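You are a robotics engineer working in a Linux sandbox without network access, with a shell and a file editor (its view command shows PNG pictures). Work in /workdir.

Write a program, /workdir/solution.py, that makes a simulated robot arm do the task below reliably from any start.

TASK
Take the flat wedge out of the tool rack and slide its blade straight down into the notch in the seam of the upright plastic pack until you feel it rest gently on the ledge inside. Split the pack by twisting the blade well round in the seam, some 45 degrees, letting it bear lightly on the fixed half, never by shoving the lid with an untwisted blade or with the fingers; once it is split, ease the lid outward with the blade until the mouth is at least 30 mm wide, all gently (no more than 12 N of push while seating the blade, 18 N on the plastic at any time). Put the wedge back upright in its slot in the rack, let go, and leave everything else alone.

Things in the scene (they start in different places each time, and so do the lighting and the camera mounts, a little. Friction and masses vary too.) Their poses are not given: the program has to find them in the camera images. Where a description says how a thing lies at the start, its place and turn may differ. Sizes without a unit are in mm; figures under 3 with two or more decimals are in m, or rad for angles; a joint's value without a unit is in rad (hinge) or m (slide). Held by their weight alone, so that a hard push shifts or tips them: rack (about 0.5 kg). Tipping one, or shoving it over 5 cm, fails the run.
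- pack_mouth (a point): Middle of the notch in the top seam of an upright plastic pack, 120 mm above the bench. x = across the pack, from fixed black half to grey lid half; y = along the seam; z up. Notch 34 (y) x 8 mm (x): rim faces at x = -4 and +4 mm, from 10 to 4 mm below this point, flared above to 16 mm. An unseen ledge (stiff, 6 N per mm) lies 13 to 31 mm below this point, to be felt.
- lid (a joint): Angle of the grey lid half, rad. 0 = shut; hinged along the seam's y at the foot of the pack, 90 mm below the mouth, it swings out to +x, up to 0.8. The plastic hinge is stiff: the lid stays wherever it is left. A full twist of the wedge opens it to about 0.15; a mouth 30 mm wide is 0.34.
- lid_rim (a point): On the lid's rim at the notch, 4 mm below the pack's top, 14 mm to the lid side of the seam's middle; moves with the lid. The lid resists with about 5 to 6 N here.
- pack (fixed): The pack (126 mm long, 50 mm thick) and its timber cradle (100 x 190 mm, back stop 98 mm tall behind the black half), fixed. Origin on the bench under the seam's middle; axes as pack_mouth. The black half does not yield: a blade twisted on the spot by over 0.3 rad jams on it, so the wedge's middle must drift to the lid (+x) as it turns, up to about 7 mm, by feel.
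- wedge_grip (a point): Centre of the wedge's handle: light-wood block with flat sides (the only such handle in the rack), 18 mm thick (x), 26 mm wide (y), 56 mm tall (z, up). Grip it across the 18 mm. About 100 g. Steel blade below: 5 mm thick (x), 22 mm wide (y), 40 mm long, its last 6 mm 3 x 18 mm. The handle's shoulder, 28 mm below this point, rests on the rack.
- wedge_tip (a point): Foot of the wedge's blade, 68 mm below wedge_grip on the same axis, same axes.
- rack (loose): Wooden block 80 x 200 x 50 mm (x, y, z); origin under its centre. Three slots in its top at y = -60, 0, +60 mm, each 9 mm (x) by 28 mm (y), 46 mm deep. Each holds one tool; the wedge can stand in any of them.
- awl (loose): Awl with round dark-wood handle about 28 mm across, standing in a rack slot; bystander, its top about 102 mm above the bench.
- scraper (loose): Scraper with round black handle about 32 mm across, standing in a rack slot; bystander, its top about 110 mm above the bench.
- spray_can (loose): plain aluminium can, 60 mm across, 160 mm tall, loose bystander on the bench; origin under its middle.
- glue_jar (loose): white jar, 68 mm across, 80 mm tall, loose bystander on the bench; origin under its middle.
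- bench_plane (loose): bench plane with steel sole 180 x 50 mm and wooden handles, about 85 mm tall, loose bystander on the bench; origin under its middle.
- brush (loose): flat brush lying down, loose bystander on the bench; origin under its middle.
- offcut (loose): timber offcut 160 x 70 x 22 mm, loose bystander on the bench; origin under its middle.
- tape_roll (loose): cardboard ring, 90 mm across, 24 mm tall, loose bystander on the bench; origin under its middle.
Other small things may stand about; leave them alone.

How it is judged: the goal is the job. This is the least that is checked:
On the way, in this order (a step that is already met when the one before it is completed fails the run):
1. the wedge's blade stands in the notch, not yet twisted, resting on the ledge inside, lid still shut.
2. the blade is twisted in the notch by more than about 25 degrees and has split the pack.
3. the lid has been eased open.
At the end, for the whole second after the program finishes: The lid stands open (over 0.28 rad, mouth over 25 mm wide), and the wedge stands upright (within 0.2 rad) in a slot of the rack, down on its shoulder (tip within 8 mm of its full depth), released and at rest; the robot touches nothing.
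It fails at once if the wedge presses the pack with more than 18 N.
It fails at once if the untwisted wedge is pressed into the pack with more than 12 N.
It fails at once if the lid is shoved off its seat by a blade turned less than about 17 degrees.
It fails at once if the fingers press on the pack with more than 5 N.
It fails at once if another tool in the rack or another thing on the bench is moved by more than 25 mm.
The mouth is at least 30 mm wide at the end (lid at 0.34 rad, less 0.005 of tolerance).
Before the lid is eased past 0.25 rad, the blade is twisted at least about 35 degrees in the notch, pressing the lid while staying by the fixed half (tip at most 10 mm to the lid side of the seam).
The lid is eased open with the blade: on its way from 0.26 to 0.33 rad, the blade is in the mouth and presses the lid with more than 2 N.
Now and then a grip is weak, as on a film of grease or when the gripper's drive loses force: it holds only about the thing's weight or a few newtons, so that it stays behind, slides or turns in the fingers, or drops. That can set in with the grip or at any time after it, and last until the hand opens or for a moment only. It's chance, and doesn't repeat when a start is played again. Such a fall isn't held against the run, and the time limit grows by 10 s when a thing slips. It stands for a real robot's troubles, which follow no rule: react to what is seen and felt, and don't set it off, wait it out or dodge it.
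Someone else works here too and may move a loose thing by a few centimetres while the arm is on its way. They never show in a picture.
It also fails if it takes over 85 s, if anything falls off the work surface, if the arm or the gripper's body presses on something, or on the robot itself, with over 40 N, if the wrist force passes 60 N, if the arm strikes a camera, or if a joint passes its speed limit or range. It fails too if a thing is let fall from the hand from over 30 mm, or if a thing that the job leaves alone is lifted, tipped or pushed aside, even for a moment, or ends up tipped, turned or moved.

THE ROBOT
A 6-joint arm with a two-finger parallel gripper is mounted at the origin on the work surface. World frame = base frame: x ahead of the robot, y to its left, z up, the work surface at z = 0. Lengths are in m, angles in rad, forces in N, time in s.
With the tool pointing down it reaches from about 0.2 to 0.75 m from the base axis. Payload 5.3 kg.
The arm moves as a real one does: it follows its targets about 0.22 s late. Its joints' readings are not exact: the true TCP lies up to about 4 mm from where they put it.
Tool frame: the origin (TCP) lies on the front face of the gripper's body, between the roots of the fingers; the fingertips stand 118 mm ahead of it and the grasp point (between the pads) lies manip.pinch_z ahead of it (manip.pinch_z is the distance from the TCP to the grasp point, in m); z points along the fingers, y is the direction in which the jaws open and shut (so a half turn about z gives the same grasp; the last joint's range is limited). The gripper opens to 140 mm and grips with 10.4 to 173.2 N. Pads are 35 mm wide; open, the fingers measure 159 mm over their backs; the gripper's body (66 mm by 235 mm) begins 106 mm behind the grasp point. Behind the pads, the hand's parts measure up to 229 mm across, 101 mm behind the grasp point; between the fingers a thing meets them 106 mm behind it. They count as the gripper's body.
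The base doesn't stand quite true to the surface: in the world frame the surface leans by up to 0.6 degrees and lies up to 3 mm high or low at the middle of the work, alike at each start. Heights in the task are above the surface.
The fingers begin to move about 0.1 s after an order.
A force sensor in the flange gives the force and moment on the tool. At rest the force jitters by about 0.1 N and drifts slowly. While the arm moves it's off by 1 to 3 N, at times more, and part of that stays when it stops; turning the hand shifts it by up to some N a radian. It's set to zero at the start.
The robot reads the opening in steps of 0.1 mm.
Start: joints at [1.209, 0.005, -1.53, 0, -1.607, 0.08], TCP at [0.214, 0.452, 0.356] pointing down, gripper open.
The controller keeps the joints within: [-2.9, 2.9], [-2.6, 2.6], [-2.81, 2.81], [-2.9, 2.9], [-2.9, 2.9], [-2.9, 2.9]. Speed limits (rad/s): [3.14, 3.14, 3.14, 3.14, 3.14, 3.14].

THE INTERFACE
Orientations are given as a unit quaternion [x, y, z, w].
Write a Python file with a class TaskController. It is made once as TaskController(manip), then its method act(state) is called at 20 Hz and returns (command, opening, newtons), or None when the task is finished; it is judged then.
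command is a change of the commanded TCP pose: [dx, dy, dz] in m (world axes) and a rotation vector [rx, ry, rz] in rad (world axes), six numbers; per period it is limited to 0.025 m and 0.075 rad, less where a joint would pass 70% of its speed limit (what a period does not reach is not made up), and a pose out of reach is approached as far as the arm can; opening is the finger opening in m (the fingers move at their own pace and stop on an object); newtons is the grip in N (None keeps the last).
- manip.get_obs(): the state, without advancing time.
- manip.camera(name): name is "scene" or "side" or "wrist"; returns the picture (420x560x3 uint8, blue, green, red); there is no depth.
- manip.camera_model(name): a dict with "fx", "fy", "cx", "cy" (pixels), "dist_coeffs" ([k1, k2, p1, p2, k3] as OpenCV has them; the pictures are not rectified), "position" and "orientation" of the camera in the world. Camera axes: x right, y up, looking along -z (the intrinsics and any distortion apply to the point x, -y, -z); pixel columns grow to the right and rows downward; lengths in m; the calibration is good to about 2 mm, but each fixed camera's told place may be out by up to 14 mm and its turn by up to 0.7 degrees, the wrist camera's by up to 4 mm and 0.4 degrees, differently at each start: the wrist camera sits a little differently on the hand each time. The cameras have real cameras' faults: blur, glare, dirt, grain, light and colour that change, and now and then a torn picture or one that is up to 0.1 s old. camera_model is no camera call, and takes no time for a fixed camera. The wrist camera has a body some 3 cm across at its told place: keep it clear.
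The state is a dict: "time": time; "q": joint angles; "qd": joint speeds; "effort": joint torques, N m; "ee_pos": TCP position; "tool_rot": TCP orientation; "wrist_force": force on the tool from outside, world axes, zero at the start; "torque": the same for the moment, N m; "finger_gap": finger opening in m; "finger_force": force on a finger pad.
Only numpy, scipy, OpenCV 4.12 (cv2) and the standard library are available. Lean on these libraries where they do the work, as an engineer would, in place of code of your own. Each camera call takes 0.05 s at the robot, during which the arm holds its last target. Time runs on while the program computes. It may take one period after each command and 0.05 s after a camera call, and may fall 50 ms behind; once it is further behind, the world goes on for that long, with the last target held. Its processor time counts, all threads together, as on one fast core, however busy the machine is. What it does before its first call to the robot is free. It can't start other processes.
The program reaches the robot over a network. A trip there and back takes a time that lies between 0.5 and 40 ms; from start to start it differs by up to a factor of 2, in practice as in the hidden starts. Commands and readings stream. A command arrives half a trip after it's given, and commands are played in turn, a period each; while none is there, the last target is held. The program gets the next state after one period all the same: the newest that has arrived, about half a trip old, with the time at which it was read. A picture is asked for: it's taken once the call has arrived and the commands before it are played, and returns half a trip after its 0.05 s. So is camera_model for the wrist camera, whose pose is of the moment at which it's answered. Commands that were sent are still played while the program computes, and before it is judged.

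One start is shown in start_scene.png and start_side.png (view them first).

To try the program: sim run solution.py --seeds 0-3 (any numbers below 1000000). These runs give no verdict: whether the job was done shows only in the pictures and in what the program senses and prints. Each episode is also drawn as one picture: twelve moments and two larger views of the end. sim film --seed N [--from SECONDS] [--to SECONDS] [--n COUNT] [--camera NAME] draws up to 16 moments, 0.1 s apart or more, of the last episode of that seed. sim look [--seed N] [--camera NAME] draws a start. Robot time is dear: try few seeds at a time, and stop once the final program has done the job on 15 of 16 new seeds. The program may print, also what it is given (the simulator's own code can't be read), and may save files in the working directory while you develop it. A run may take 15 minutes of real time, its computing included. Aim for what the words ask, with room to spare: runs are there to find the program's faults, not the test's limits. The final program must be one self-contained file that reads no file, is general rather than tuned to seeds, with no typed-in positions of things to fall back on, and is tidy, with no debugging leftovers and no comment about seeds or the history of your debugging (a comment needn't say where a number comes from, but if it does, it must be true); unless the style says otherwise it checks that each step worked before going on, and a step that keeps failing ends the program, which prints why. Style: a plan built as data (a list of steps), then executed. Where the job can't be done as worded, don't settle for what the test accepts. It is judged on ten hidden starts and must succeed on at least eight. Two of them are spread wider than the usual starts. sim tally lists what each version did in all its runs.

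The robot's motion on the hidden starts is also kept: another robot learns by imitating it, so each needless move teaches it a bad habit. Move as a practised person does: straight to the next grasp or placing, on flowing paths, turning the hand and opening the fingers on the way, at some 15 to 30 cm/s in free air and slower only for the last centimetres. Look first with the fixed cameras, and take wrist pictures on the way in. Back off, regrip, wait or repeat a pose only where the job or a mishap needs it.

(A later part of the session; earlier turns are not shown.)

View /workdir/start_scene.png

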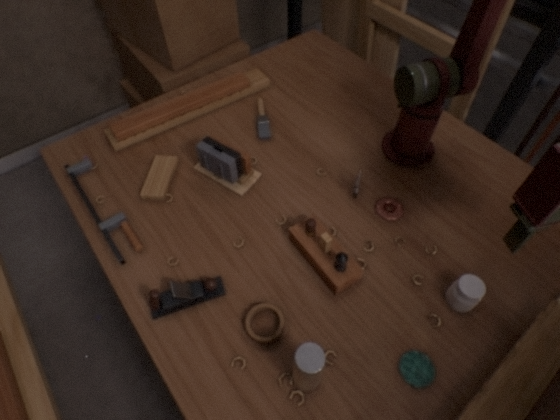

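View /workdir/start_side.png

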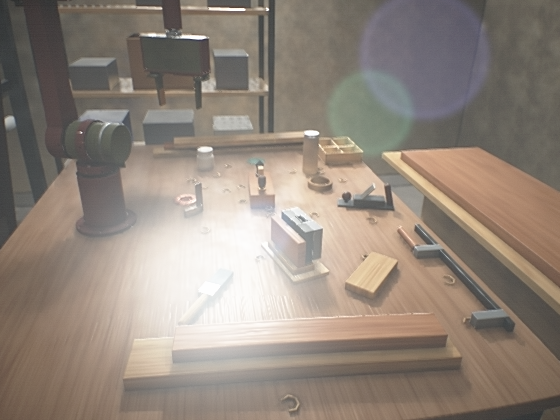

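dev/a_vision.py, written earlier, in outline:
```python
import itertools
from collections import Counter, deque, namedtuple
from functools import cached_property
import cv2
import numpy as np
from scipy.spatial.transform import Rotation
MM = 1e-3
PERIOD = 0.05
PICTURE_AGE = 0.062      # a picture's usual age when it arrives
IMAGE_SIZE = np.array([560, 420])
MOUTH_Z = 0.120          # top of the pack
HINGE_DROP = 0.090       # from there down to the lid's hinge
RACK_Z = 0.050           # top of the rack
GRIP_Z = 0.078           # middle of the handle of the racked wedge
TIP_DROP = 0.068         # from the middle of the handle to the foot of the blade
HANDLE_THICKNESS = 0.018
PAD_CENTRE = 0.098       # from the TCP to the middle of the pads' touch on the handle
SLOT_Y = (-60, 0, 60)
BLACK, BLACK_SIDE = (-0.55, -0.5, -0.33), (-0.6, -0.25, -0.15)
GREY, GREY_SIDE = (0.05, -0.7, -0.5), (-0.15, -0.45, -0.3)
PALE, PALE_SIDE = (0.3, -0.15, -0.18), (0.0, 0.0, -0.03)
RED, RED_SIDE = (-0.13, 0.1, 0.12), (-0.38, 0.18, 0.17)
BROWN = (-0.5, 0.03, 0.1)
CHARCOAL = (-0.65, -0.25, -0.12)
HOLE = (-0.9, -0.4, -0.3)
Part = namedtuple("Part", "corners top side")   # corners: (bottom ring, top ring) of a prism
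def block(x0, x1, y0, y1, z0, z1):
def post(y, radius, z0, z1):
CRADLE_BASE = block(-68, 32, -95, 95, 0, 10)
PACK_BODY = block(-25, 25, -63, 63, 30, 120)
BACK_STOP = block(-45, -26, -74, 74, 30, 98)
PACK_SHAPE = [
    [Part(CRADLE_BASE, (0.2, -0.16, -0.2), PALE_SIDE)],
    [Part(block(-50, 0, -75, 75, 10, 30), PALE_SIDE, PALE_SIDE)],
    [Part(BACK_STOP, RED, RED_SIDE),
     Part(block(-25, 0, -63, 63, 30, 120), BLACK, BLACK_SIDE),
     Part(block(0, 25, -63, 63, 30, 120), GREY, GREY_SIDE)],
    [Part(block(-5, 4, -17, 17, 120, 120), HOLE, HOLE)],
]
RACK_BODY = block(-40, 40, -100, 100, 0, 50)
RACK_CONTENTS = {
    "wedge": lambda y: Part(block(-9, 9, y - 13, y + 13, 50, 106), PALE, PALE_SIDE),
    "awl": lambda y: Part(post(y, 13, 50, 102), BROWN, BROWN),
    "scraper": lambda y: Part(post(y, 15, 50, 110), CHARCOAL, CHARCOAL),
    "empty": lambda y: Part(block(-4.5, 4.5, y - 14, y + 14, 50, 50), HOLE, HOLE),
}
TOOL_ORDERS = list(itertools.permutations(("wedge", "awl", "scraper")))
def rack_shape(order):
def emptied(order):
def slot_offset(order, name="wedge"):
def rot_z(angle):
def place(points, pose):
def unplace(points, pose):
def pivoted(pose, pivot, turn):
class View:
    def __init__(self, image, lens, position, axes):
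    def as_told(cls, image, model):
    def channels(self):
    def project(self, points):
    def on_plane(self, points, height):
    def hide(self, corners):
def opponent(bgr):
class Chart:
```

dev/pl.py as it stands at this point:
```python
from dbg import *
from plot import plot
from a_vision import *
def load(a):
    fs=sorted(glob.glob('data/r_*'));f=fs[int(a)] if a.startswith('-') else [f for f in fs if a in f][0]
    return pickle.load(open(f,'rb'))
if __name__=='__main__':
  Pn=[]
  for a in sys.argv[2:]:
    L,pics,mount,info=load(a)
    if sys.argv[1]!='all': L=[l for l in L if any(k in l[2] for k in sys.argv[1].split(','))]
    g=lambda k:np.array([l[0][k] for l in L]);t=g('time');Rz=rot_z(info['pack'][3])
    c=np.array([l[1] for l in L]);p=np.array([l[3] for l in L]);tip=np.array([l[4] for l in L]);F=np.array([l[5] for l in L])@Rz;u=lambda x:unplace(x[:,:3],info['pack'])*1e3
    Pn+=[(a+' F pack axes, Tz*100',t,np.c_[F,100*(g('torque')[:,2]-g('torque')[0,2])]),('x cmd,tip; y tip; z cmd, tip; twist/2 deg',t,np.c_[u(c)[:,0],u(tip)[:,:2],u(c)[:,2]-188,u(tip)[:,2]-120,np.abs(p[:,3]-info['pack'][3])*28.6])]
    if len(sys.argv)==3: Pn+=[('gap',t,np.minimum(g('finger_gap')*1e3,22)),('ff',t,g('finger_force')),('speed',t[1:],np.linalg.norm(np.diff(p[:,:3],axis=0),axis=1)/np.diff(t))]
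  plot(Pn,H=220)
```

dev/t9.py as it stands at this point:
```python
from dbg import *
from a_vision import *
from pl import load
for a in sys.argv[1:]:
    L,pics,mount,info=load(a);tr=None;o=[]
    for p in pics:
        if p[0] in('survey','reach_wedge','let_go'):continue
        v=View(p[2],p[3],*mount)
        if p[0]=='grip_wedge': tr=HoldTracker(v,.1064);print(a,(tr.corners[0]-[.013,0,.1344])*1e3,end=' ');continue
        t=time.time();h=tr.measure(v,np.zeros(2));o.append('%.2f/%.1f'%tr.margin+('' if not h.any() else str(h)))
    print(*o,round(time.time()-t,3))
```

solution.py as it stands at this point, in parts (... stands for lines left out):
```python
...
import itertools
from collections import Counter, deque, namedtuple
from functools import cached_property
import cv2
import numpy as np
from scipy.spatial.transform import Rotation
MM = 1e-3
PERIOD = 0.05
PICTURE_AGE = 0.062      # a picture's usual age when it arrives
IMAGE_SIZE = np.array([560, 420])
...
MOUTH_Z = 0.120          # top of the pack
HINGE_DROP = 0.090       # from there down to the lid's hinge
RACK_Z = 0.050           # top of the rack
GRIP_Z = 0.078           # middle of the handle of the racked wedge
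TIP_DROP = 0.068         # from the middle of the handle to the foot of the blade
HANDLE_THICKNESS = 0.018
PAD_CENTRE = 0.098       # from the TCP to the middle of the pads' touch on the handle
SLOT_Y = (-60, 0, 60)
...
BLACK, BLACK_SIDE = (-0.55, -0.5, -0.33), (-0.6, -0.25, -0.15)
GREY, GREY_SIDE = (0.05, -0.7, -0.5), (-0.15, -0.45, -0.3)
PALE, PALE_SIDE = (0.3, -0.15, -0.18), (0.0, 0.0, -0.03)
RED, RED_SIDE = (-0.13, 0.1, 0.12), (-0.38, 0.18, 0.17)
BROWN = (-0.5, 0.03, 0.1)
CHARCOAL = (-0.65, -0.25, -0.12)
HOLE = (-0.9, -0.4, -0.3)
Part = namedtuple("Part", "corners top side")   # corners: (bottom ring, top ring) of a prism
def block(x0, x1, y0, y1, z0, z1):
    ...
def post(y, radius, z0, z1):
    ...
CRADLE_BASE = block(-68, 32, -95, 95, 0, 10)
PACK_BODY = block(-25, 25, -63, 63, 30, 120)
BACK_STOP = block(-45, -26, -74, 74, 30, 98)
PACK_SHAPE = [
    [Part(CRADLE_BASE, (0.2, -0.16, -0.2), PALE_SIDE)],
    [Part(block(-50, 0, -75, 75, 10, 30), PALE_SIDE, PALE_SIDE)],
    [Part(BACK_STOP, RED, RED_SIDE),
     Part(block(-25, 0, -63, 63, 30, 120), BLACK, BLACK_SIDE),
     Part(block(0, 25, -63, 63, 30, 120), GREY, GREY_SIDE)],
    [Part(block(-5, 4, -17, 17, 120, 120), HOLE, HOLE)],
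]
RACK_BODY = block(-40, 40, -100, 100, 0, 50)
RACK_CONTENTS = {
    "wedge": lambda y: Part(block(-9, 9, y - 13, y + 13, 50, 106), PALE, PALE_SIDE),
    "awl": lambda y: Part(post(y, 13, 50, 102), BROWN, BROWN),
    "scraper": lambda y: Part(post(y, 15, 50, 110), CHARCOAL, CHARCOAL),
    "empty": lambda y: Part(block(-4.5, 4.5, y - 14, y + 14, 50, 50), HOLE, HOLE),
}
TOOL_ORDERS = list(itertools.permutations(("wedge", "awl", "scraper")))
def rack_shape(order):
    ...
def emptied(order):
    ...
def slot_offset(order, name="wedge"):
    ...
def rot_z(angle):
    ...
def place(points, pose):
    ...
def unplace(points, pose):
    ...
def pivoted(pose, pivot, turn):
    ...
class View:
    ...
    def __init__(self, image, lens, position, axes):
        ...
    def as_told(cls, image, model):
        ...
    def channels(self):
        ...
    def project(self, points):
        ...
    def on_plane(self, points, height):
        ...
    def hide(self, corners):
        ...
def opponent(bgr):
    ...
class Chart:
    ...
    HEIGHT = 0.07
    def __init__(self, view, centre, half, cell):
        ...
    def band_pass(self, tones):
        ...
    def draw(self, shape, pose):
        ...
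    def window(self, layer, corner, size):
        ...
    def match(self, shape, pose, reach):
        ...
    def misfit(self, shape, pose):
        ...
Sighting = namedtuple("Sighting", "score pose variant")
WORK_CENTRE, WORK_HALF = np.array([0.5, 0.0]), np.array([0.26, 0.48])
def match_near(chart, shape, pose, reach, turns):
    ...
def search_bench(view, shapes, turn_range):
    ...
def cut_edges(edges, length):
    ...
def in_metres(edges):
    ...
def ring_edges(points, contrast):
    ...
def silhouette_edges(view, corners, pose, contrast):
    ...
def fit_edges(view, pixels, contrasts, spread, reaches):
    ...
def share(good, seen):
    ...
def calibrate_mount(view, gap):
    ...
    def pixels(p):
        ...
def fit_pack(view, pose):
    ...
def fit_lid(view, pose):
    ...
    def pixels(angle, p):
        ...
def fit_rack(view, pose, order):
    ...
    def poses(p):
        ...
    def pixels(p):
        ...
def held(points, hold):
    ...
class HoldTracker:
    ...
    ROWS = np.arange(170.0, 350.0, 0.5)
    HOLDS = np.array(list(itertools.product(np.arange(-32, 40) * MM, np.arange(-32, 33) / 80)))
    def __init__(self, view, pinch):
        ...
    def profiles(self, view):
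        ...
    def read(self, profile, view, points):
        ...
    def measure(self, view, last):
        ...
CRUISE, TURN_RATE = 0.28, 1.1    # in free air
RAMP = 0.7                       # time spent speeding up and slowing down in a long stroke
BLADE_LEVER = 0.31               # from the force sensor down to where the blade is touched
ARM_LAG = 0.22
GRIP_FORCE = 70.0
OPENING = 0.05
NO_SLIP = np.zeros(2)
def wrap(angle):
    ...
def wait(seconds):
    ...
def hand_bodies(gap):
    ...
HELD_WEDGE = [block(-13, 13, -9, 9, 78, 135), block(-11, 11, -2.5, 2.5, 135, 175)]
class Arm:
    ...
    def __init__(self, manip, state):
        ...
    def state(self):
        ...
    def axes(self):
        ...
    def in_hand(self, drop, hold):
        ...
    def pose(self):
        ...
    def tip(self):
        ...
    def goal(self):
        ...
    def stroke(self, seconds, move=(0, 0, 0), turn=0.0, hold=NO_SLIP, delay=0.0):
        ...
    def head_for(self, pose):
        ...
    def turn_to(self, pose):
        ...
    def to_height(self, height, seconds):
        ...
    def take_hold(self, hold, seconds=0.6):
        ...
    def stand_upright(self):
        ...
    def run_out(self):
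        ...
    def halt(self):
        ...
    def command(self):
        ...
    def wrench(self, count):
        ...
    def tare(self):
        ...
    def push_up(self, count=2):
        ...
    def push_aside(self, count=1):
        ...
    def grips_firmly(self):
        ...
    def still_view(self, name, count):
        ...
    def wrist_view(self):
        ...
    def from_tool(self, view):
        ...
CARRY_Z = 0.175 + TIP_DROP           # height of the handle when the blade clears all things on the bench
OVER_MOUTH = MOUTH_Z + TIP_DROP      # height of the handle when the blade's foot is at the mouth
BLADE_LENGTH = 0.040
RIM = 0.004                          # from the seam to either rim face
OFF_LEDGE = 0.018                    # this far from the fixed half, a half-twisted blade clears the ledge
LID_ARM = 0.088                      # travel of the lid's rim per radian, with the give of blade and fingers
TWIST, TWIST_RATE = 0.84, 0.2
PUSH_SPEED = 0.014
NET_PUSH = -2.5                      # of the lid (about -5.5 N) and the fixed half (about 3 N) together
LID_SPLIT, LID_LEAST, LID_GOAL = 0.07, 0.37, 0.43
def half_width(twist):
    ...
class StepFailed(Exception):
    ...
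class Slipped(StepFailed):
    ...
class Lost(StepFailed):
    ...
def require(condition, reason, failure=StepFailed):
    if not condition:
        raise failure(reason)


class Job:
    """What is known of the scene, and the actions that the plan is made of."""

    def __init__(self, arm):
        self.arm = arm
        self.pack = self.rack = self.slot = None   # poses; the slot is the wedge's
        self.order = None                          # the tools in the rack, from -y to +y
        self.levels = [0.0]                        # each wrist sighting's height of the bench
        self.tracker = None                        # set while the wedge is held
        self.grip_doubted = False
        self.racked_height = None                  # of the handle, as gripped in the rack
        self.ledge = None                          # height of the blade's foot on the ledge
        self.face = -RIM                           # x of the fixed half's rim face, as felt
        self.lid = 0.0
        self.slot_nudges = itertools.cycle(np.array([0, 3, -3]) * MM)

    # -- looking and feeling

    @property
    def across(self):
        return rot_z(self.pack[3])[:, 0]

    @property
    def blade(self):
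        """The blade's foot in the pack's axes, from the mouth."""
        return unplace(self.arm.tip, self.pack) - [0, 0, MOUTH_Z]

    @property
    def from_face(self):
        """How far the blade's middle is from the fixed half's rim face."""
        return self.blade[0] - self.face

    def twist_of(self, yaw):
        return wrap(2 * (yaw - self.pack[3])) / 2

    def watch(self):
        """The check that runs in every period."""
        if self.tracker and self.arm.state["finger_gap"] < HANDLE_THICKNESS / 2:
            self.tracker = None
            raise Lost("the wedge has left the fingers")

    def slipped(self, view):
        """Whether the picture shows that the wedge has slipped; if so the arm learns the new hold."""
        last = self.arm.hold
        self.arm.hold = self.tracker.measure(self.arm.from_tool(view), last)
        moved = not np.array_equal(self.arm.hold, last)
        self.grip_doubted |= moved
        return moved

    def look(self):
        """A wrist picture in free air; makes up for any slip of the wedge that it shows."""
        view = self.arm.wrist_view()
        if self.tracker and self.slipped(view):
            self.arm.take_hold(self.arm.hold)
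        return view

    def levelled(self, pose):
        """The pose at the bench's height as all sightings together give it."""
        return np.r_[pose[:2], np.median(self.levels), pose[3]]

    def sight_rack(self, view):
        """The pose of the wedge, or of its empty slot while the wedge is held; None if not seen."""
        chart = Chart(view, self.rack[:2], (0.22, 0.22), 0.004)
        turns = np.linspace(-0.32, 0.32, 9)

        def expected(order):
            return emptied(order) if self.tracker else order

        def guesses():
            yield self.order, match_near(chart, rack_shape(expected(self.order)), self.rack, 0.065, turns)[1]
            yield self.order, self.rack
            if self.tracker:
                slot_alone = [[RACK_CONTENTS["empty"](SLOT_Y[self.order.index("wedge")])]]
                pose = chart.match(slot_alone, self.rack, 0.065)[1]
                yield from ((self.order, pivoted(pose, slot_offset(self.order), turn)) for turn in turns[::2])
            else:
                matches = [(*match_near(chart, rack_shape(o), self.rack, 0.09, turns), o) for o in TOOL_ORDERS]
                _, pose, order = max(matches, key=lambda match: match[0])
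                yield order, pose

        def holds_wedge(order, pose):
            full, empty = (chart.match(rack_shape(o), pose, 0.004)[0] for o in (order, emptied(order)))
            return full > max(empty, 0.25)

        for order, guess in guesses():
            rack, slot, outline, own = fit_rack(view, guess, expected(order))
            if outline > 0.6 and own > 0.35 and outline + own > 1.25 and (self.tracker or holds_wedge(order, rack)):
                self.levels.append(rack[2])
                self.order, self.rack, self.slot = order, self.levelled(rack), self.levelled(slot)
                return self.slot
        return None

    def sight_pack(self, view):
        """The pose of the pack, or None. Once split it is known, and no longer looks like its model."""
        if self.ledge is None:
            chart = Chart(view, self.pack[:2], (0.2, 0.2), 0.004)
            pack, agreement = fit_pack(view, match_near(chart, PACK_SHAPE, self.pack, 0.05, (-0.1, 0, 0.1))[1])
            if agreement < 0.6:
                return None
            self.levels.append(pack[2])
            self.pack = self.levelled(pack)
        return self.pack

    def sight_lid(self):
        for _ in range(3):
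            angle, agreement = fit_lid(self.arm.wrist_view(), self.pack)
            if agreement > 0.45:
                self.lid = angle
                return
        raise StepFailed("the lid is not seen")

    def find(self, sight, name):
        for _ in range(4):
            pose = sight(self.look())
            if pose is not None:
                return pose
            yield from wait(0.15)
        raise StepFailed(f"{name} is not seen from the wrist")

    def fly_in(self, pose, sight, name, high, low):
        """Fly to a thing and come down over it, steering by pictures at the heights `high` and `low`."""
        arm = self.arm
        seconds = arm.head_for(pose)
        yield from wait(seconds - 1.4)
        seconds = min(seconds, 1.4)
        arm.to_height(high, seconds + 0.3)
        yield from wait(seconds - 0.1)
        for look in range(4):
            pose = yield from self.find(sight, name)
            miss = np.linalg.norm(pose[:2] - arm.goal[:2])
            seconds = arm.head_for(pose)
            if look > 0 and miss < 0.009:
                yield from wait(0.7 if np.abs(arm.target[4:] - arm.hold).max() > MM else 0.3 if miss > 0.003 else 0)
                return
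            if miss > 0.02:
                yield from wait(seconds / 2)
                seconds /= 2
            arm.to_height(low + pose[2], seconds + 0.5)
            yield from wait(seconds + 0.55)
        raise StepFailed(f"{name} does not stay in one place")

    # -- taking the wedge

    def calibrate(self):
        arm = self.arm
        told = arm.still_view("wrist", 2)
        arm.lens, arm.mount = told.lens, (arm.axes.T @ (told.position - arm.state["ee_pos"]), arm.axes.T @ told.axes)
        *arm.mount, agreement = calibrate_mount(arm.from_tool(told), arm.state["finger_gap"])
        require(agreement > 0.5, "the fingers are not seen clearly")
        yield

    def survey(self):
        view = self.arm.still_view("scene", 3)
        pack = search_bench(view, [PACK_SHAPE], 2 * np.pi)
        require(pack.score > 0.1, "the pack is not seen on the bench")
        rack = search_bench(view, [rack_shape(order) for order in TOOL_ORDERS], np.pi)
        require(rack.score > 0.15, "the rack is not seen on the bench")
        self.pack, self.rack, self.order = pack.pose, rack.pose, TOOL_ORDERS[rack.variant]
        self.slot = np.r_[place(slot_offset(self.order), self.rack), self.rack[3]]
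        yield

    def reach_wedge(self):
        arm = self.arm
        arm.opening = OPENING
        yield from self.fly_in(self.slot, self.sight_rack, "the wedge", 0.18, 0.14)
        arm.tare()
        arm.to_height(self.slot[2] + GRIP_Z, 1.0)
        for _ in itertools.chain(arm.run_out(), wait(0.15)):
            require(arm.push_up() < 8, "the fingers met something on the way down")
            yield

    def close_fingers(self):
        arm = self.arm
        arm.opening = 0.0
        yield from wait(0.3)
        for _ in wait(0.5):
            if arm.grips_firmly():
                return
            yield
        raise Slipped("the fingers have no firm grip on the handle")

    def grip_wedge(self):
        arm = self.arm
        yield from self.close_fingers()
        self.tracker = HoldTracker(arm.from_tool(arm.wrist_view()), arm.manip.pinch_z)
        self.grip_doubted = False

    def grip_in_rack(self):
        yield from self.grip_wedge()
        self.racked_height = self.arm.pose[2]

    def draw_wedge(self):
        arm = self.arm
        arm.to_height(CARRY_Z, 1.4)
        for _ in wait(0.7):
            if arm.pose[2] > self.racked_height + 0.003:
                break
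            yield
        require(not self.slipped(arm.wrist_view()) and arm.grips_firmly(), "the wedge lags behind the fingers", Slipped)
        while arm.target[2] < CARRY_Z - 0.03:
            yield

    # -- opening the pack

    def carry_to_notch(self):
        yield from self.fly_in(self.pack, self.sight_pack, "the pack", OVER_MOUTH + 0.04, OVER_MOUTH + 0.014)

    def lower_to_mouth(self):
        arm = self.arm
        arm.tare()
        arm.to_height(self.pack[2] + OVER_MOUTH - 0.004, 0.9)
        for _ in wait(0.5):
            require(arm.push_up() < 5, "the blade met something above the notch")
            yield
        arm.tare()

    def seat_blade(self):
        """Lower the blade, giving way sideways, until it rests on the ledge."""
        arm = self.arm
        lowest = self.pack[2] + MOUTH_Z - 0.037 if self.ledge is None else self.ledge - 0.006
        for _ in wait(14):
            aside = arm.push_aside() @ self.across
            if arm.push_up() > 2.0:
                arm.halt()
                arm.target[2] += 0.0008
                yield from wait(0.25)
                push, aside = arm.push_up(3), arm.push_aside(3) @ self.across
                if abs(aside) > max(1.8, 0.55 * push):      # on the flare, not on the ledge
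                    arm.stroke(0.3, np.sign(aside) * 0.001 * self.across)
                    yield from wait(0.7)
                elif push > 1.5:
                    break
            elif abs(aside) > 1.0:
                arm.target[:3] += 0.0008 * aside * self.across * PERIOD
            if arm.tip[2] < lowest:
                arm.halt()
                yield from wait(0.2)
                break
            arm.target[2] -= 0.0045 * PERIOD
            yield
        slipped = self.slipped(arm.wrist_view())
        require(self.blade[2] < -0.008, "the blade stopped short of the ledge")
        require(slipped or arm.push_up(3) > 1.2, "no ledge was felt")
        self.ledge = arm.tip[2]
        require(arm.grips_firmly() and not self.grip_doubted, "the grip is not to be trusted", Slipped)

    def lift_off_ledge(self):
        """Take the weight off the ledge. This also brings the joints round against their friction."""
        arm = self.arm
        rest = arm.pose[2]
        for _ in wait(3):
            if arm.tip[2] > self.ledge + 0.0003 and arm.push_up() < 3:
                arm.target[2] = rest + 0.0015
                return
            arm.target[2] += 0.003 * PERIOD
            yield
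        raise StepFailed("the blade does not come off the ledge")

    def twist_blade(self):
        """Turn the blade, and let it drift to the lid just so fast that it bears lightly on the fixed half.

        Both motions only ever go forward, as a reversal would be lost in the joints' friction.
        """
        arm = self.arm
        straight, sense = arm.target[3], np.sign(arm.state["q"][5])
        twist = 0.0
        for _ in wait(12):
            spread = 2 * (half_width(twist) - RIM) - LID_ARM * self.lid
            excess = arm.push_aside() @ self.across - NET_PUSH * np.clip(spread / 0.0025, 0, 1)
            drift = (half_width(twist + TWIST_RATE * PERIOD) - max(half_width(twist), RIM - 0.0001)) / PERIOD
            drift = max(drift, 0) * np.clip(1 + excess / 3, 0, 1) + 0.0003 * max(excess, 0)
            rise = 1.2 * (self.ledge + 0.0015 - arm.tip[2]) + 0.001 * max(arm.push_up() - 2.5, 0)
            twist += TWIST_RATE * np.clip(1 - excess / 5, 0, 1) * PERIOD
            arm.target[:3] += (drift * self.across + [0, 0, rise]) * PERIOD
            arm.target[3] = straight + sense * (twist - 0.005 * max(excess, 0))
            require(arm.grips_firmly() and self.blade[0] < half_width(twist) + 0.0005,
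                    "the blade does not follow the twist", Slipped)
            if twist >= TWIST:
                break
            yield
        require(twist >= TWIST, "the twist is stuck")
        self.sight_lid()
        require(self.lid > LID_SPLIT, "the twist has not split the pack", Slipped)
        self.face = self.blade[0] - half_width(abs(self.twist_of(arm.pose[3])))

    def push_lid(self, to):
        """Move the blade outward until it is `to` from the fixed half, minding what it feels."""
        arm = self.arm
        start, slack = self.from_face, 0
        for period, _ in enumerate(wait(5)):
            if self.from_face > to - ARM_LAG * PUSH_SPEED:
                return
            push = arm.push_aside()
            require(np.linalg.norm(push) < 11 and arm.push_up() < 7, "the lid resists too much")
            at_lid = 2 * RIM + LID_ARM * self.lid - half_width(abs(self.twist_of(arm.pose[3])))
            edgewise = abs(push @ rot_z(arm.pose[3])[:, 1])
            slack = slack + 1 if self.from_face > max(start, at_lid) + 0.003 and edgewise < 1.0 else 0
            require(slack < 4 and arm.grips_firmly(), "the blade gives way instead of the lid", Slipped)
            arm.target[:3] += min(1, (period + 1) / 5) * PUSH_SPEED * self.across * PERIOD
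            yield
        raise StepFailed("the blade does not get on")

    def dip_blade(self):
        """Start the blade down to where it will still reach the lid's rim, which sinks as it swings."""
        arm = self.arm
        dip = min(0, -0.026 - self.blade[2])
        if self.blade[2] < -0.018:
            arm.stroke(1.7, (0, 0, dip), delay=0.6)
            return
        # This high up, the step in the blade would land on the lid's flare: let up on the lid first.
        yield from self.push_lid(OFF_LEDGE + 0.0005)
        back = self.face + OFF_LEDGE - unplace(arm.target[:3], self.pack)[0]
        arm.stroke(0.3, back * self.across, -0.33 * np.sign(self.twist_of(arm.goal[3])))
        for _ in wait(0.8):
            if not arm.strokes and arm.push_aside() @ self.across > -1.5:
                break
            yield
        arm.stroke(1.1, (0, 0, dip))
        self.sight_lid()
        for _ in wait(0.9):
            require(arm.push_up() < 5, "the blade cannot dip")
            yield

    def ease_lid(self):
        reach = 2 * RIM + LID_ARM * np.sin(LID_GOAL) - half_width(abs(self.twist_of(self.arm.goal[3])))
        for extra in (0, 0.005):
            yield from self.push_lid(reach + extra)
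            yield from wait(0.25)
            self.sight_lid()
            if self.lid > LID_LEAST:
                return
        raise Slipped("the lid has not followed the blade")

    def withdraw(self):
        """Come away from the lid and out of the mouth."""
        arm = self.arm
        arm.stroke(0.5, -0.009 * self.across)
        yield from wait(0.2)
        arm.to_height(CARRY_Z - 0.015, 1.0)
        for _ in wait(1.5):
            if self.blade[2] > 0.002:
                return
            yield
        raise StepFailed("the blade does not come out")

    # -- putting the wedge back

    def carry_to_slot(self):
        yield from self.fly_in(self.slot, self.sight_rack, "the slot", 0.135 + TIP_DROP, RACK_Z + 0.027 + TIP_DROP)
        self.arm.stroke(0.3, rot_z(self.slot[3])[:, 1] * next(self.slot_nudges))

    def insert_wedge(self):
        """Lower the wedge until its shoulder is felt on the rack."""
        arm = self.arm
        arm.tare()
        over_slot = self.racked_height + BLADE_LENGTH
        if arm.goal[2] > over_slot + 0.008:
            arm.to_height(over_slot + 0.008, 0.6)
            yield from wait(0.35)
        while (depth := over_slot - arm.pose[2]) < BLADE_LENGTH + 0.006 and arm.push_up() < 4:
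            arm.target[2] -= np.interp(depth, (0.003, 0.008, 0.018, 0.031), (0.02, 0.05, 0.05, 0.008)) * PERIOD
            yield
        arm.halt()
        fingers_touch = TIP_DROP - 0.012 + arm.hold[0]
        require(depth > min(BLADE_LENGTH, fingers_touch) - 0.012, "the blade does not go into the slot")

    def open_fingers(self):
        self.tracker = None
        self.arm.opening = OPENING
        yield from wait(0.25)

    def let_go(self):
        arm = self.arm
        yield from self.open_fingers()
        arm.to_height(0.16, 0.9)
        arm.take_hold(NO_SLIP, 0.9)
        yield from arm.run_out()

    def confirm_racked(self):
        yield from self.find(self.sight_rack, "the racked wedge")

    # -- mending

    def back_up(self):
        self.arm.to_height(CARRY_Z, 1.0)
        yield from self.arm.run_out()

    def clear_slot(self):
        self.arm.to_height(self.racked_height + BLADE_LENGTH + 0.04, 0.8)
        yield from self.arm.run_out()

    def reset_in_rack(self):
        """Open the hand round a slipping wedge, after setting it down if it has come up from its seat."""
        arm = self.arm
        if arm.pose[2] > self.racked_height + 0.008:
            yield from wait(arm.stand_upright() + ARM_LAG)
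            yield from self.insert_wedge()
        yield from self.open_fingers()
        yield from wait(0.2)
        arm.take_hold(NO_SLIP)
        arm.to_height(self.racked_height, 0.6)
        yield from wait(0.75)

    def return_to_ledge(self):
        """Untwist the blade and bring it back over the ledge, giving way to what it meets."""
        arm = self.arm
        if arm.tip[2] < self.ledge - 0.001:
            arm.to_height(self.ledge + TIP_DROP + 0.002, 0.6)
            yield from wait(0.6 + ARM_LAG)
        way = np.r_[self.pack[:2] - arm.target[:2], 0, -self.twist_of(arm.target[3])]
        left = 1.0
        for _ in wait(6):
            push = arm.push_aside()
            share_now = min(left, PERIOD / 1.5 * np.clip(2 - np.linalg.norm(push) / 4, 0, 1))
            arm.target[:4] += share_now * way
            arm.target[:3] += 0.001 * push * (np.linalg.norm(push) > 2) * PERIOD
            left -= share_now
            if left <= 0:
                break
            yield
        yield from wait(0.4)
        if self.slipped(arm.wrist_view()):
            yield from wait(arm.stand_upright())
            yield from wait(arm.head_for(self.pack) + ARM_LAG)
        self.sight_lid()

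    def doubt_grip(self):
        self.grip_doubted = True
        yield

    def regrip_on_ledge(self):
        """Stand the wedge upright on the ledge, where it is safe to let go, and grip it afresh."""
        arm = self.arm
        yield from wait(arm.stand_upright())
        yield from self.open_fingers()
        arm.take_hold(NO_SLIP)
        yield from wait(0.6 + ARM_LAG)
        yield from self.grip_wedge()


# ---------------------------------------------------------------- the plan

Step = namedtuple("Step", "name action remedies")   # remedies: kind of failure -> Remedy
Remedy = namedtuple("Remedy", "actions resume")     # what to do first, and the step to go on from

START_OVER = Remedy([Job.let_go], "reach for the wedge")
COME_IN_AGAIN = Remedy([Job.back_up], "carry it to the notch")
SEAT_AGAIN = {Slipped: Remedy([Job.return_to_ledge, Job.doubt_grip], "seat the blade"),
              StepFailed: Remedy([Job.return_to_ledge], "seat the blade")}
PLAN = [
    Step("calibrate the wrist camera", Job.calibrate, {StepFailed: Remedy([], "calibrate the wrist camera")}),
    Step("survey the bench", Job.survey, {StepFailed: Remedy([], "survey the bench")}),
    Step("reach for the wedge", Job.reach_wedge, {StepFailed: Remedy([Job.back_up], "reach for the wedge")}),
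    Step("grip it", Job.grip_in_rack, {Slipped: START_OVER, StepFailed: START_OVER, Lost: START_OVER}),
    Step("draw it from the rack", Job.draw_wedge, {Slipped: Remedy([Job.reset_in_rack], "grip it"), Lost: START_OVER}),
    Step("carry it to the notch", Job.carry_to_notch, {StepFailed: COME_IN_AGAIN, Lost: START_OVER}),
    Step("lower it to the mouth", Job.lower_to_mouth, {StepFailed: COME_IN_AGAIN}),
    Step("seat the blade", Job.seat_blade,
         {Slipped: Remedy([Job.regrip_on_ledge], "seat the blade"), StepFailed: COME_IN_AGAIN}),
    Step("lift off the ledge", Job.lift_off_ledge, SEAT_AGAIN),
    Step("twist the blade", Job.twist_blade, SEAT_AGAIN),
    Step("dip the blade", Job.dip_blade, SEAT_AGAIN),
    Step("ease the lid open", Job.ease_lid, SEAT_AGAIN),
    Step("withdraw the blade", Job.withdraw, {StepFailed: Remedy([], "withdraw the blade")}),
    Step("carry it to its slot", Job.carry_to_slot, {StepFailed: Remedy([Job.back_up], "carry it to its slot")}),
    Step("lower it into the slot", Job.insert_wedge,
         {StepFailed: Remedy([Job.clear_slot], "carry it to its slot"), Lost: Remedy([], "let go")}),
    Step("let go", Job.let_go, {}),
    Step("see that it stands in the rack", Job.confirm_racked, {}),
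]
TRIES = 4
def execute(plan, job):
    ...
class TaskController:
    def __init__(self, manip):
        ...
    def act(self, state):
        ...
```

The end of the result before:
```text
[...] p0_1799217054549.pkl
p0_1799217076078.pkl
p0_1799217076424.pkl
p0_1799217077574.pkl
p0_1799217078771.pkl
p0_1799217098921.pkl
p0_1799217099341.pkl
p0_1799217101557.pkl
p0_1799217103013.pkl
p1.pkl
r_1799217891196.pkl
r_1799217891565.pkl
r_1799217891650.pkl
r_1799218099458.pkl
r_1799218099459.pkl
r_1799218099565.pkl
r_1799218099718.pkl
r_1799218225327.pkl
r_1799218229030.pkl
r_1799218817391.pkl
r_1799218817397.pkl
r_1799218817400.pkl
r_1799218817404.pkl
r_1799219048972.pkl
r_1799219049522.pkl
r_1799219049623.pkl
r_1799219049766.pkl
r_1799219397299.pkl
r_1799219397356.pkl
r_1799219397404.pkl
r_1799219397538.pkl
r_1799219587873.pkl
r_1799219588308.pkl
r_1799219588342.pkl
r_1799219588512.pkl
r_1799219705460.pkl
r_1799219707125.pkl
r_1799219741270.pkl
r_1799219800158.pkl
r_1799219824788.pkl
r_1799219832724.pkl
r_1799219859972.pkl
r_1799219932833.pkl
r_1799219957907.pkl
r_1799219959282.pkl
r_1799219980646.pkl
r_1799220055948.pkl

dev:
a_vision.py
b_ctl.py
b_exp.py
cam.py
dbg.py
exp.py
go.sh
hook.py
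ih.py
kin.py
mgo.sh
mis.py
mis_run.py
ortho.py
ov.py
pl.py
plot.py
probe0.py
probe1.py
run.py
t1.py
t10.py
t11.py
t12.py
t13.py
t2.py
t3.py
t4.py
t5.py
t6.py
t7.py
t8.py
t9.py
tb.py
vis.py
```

```bash
cd /workdir && sed -n 355,398p dev/b_ctl.py; cat dev/mis.py dev/dbg.py; sim tally | tail -30
```

```bash
cd /workdir && cat > dev/t9.py <<'E'
from dbg import *
from a_vision import *
from pl import load
import glob
ids=sys.argv[1:] or [f[-10:-4] for f in sorted(glob.glob('data/r_*'))]
for a in ids:
    L,pics,mount,info=load(a);tr=None;o=[];h=np.zeros(2)
    for p in pics:
        if p[0] in('survey','reach_wedge','let_go','calibrate','confirm_racked'):continue
        v=View(p[2],p[3],*mount)
        if p[0] in('grip_wedge','grip_in_rack','regrip_on_ledge'): tr=HoldTracker(v,.1064);h=np.zeros(2);o.append('|G%s'%((tr.corners[0]-[.0123,0,.1344])*1e3).round(1)[[0,2]]);continue
        if tr is None: continue
        n=tr.measure(v,h)
        if n is not h:
            d=v.project(held(tr.corners,n))[:,1]-v.project(held(tr.corners,h))[:,1]
            o.append('%s@%.1f %s px%s'%(p[0][:8],p[7]['time'],n.round(3),d.round(1)))
        h=n
    print(a,*o)
E
python3 dev/t9.py
```

```text
            miss = np.linalg.norm(pose[:2] - arm.goal[:2])
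            seconds = arm.head_for(pose)
            if look > 0 and miss < 0.009:
                yield from wait(0.7 if np.abs(arm.target[4:] - arm.hold).max() > MM else 0.3 if miss > 0.003 else 0)
                return
            if miss > 0.02:
                yield from wait(seconds / 2)
                seconds /= 2
            arm.to_height(low + pose[2], seconds + 0.5)
            yield from wait(seconds + 0.55)
        raise StepFailed(f"{name} does not stay in one place")

    # -- taking the wedge

    def calibrate(self):
        arm = self.arm
        told = arm.still_view("wrist", 2)
        arm.lens, arm.mount = told.lens, (arm.axes.T @ (told.position - arm.state["ee_pos"]), arm.axes.T @ told.axes)
        *arm.mount, agreement = calibrate_mount(arm.from_tool(told), arm.state["finger_gap"])
        require(agreement > 0.5, "the fingers are not seen clearly")
        yield

    def survey(self):
        view = self.arm.still_view("scene", 3)
        pack = search_bench(view, [PACK_SHAPE], 2 * np.pi)
        require(pack.score > 0.1, "the pack is not seen on the bench")
        rack = search_bench(view, [rack_shape(order) for order in TOOL_ORDERS], np.pi)
        require(rack.score > 0.15, "the rack is not seen on the bench")
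        self.pack, self.rack, self.order = pack.pose, rack.pose, TOOL_ORDERS[rack.variant]
        self.slot = np.r_[place(slot_offset(self.order), self.rack), self.rack[3]]
        yield

    def reach_wedge(self):
        arm = self.arm
        arm.opening = OPENING
        yield from self.fly_in(self.slot, self.sight_rack, "the wedge", 0.18, 0.14)
        arm.tare()
        arm.to_height(self.slot[2] + GRIP_Z, 1.0)
        for _ in itertools.chain(arm.run_out(), wait(0.15)):
            require(arm.push_up() < 8, "the fingers met something on the way down")
            yield

    def close_fingers(self):
        arm = self.arm

# scenario chosen by the rack's y/x so parallel seeds differ
_M={'t':None,'over':False}
def _scn():
    return SCN[int(_CUR[0].job.survey_key)%len(SCN)]
def _mishap(tc,r):
    if _M['over']: return r
    if 'scn' not in _M:
        import os
        for i in range(99):
            try: os.mkdir('/workdir/data/lock_%s_%d'%(TAG,i));break
            except FileExistsError: pass
        _M['scn']=SCN[i%len(SCN)];print('SCENARIO',_M['scn'])
    step,after,gap,dur,spoof=_M['scn']
    if _M['t'] is None and _STEP[0]==step: _M['t']=_now()+after
    if _M['t'] is not None and _now()>=_M['t']:
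        if r[1]>.02 or _now()>_M['t']+dur: _M['over']=True;_M['on']=False;return r
        _M['on']=spoof
        return r[0],gap,10.4
    return r
_act=TaskController.act
def _a(s,st):
    if _M.get('on'): st=dict(st,finger_force=70.,true_ff=st['finger_force'])
    return _act(s,st)
TaskController.act=_a
import sys,pickle,glob,time,importlib
sys.path.insert(0,'dev');sys.path.insert(0,'.')
import numpy as np,cv2
np.set_printoptions(suppress=True,linewidth=200,precision=4)
def spy(S):
    last={}
    orig=S.fit_edges
    def f(view,pixels,*a,**k):
        r=orig(view,pixels,*a,**k);last.update(ends=pixels(r[0]),seen=r[1],good=r[2],img=view.image);return r
    S.fit_edges=f
    return last
def show(d,z=2,box=(130,60,400,330)):
    im=cv2.resize(d['img'],None,fx=z,fy=z,interpolation=cv2.INTER_CUBIC)
    for e,g,s in zip(d.get('ends',[]),d.get('good',[]),d.get('seen',[])):
        p=((e+.5)*z-.5);q=p.mean(0);p=(q+.6*(p-q)).round().astype(int)
        cv2.line(im,tuple(p[0]),tuple(p[1]),(0,255,0) if g else (0,0,255) if s else (255,0,0),1)
    return im[int(box[1]*z):int(box[3]*z),int(box[0]*z):int(box[2]*z)].copy()
def tile(I,n,fn='m.png'):
    I=list(I);I+=[I[0]*0]*(-len(I)%n)
    cv2.imwrite(fn,np.vstack([np.hstack(I[k:k+n]) for k in range(0,len(I),n)]))
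version 1, dev/probe0.py: 30 runs, on seeds 0-29; peak wrist force 0 N, highest fall 0 mm, largest shift of a thing to be left alone 0 mm
version 2, dev/probe1.py: 1 runs, on seeds 0; peak wrist force 1 N, highest fall 0 mm, largest shift of a thing to be left alone 0 mm
version 3, dev/exp.py: 1 runs, on seeds 0; peak wrist force 7 N, highest fall 0 mm, largest shift of a thing to be left alone 1 mm
version 4, dev/exp.py: 1 runs, on seeds 0; peak wrist force 26 N, highest fall 0 mm, largest shift of a thing to be left alone 1 mm
version 5, dev/run.py: 3 runs, on seeds 0-2; peak wrist force 15 N, highest fall 0 mm, largest shift of a thing to be left alone 2 mm
version 6, dev/run.py: 6 runs, on seeds 3-8; peak wrist force 11 N, highest fall 0 mm, largest shift of a thing to be left alone 2 mm
version 7, dev/run.py: 4 runs, on seeds 7-10; peak wrist force 12 N, highest fall 0 mm, largest shift of a thing to be left alone 1 mm
version 8, dev/run.py: 4 runs, on seeds 9-12; peak wrist force 48 N, highest fall 18 mm, largest shift of a thing to be left alone 1 mm
version 9, dev/run.py: 4 runs, on seeds 7-10; peak wrist force 14 N, highest fall 16 mm, largest shift of a thing to be left alone 1 mm
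version 10, dev/run.py: 16 runs, on seeds 100-115; peak wrist force 13 N, highest fall 21 mm, largest shift of a thing to be left alone 2 mm
The program as it stands hasn't run.
```

```text
891196 |G[-0.3 -3.5]
891565 |G[-2.5  2.5]
891650 |G[-1. -2.]
099458 |G[0.  0.5]
099459 |G[-1.2  0. ]
099565 |G[-0.8  1. ]
099718 |G[ 0.  -4.5]
225327 |G[-1.7  1.5]
229030 |G[-2.  1.]
817391 |G[-2.3  1.5]
817397 |G[-1.2 -2. ] twist_bl@18.5 [-0.014  0.362] px[ 0.8 41.6 28. ] carry_to@24.6 [0.001 0.   ] px[ -1.3 -42.5 -29.1]
817400 |G[-0.8 -2. ]
817404 |G[-1.7  2. ] |G[-1.   1.5]
048972 |G[-0.5 -1.5] draw_wed@6.2 [0.017 0.   ] px[ -8.4 -13.7 -17. ]
049522 |G[-0.8 -2. ] seat_bla@18.6 [-0.022  0.025] px[12.4 24.2 28.1] |G[-1.7 -5. ]
049623 |G[-0.5 -1. ] carry_to@8.8 [0.034 0.   ] px[-15.6 -25.1 -31.3] |G[-0.3 -5. ]
049766 |G[-1.  0.]
397299 |G[-0.8 -0.5] draw_wed@7.2 [0.004 0.   ] px[-2.1 -3.4 -4.2] |G[-1.5  2.5]
397356 |G[-0.5 -1. ] seat_bla@17.7 [-0.023  0.   ] px[13.3 22.9 28.2] |G[-1.  0.]
397404 |G[-0.5 -1.5] |G[-0.5 -2.5]
397538 |G[-0.8  2. ] ease_lid@21.2 [ 0.01  -0.025] px[-3.4 -8.6 -9.9] carry_to@24.1 [-0.02   0.238] px[10.1 47.7 43. ] carry_to@24.9 [0.039 0.05 ] px[-28.6 -67.7 -69.2]
587873 |G[-1.  -0.5] |G[-0.5 -2.5]
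588308 |G[-1.  -2.5]
588342 |G[-0.5  0. ] draw_wed@5.9 [0.006 0.   ] px[-3.  -5.  -6.2] |G[-0.8  0. ]
588512 |G[0.5 1.5]
705460 |G[-1.7  0.5]
707125 |G[-1.2  0. ]
741270 |G[-1.2  2. ]
800158 |G[-0.3 -3. ] twist_bl@19.9 [-0.013  0.4  ] px[-0.2 42.9 27.6] carry_to@26.9 [0.001 0.025] px[ -1.4 -42.5 -28.1]
824788 |G[-0.8  0.5]
832724 |G[-0.5 -5. ] twist_bl@19.2 [-0.011  0.375] px[-1.1 40.  25.3] ease_lid@23.2 [0.001 0.012] px[  0.  -40.2 -26.1]
859972 |G[-0.3 -1.5]
932833 |G[-0.5 -1. ]
957907 |G[-0.5  0. ] draw_wed@7.2 [0.005 0.   ] px[-2.5 -4.1 -5.1] |G[-0.5  1. ]
959282 |G[2. 0.] seat_bla@14.3 [-0.003 -0.075] px[ 4.7 -1.6  0.8] |G[2.8 3.5]
980646 |G[ 0. -3.]
055948 |G[3. 0.] carry_to@9.2 [-0.002 -0.05 ] px[ 3.1 -1.   0.6] |G[1.7 3. ]
```

```bash
cd /workdir && cat > dev/t14.py <<'E'
from dbg import *
from a_vision import *
from pl import load
I=[]
for a in ['817397','800158','832724','959282','055948']:
    L,pics,mount,info=load(a);tr=None
    row=[]
    for p in pics:
        v=View(p[2],p[3],*mount)
        if p[0] in('grip_wedge','grip_in_rack') and tr is None: tr=HoldTracker(v,.1064)
        elif tr is None or p[0] not in('seat_blade','twist_blade','carry_to_slot','carry_to_notch'): continue
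        im=cv2.resize(p[2][170:350,225:335],None,fx=2,fy=2,interpolation=cv2.INTER_CUBIC)
        for u,w in v.project(tr.corners): cv2.line(im,(0,int((w-170)*2)),(30,int((w-170)*2)),(0,0,255))
        cv2.putText(im,p[0][:12],(2,12),0,.45,(0,255,0));row.append(im)
    row=row[:7];row+=[row[0]*0]*(7-len(row));I+=row
tile(I,7)
E
python3 dev/t14.py
```

View /workdir/m.png

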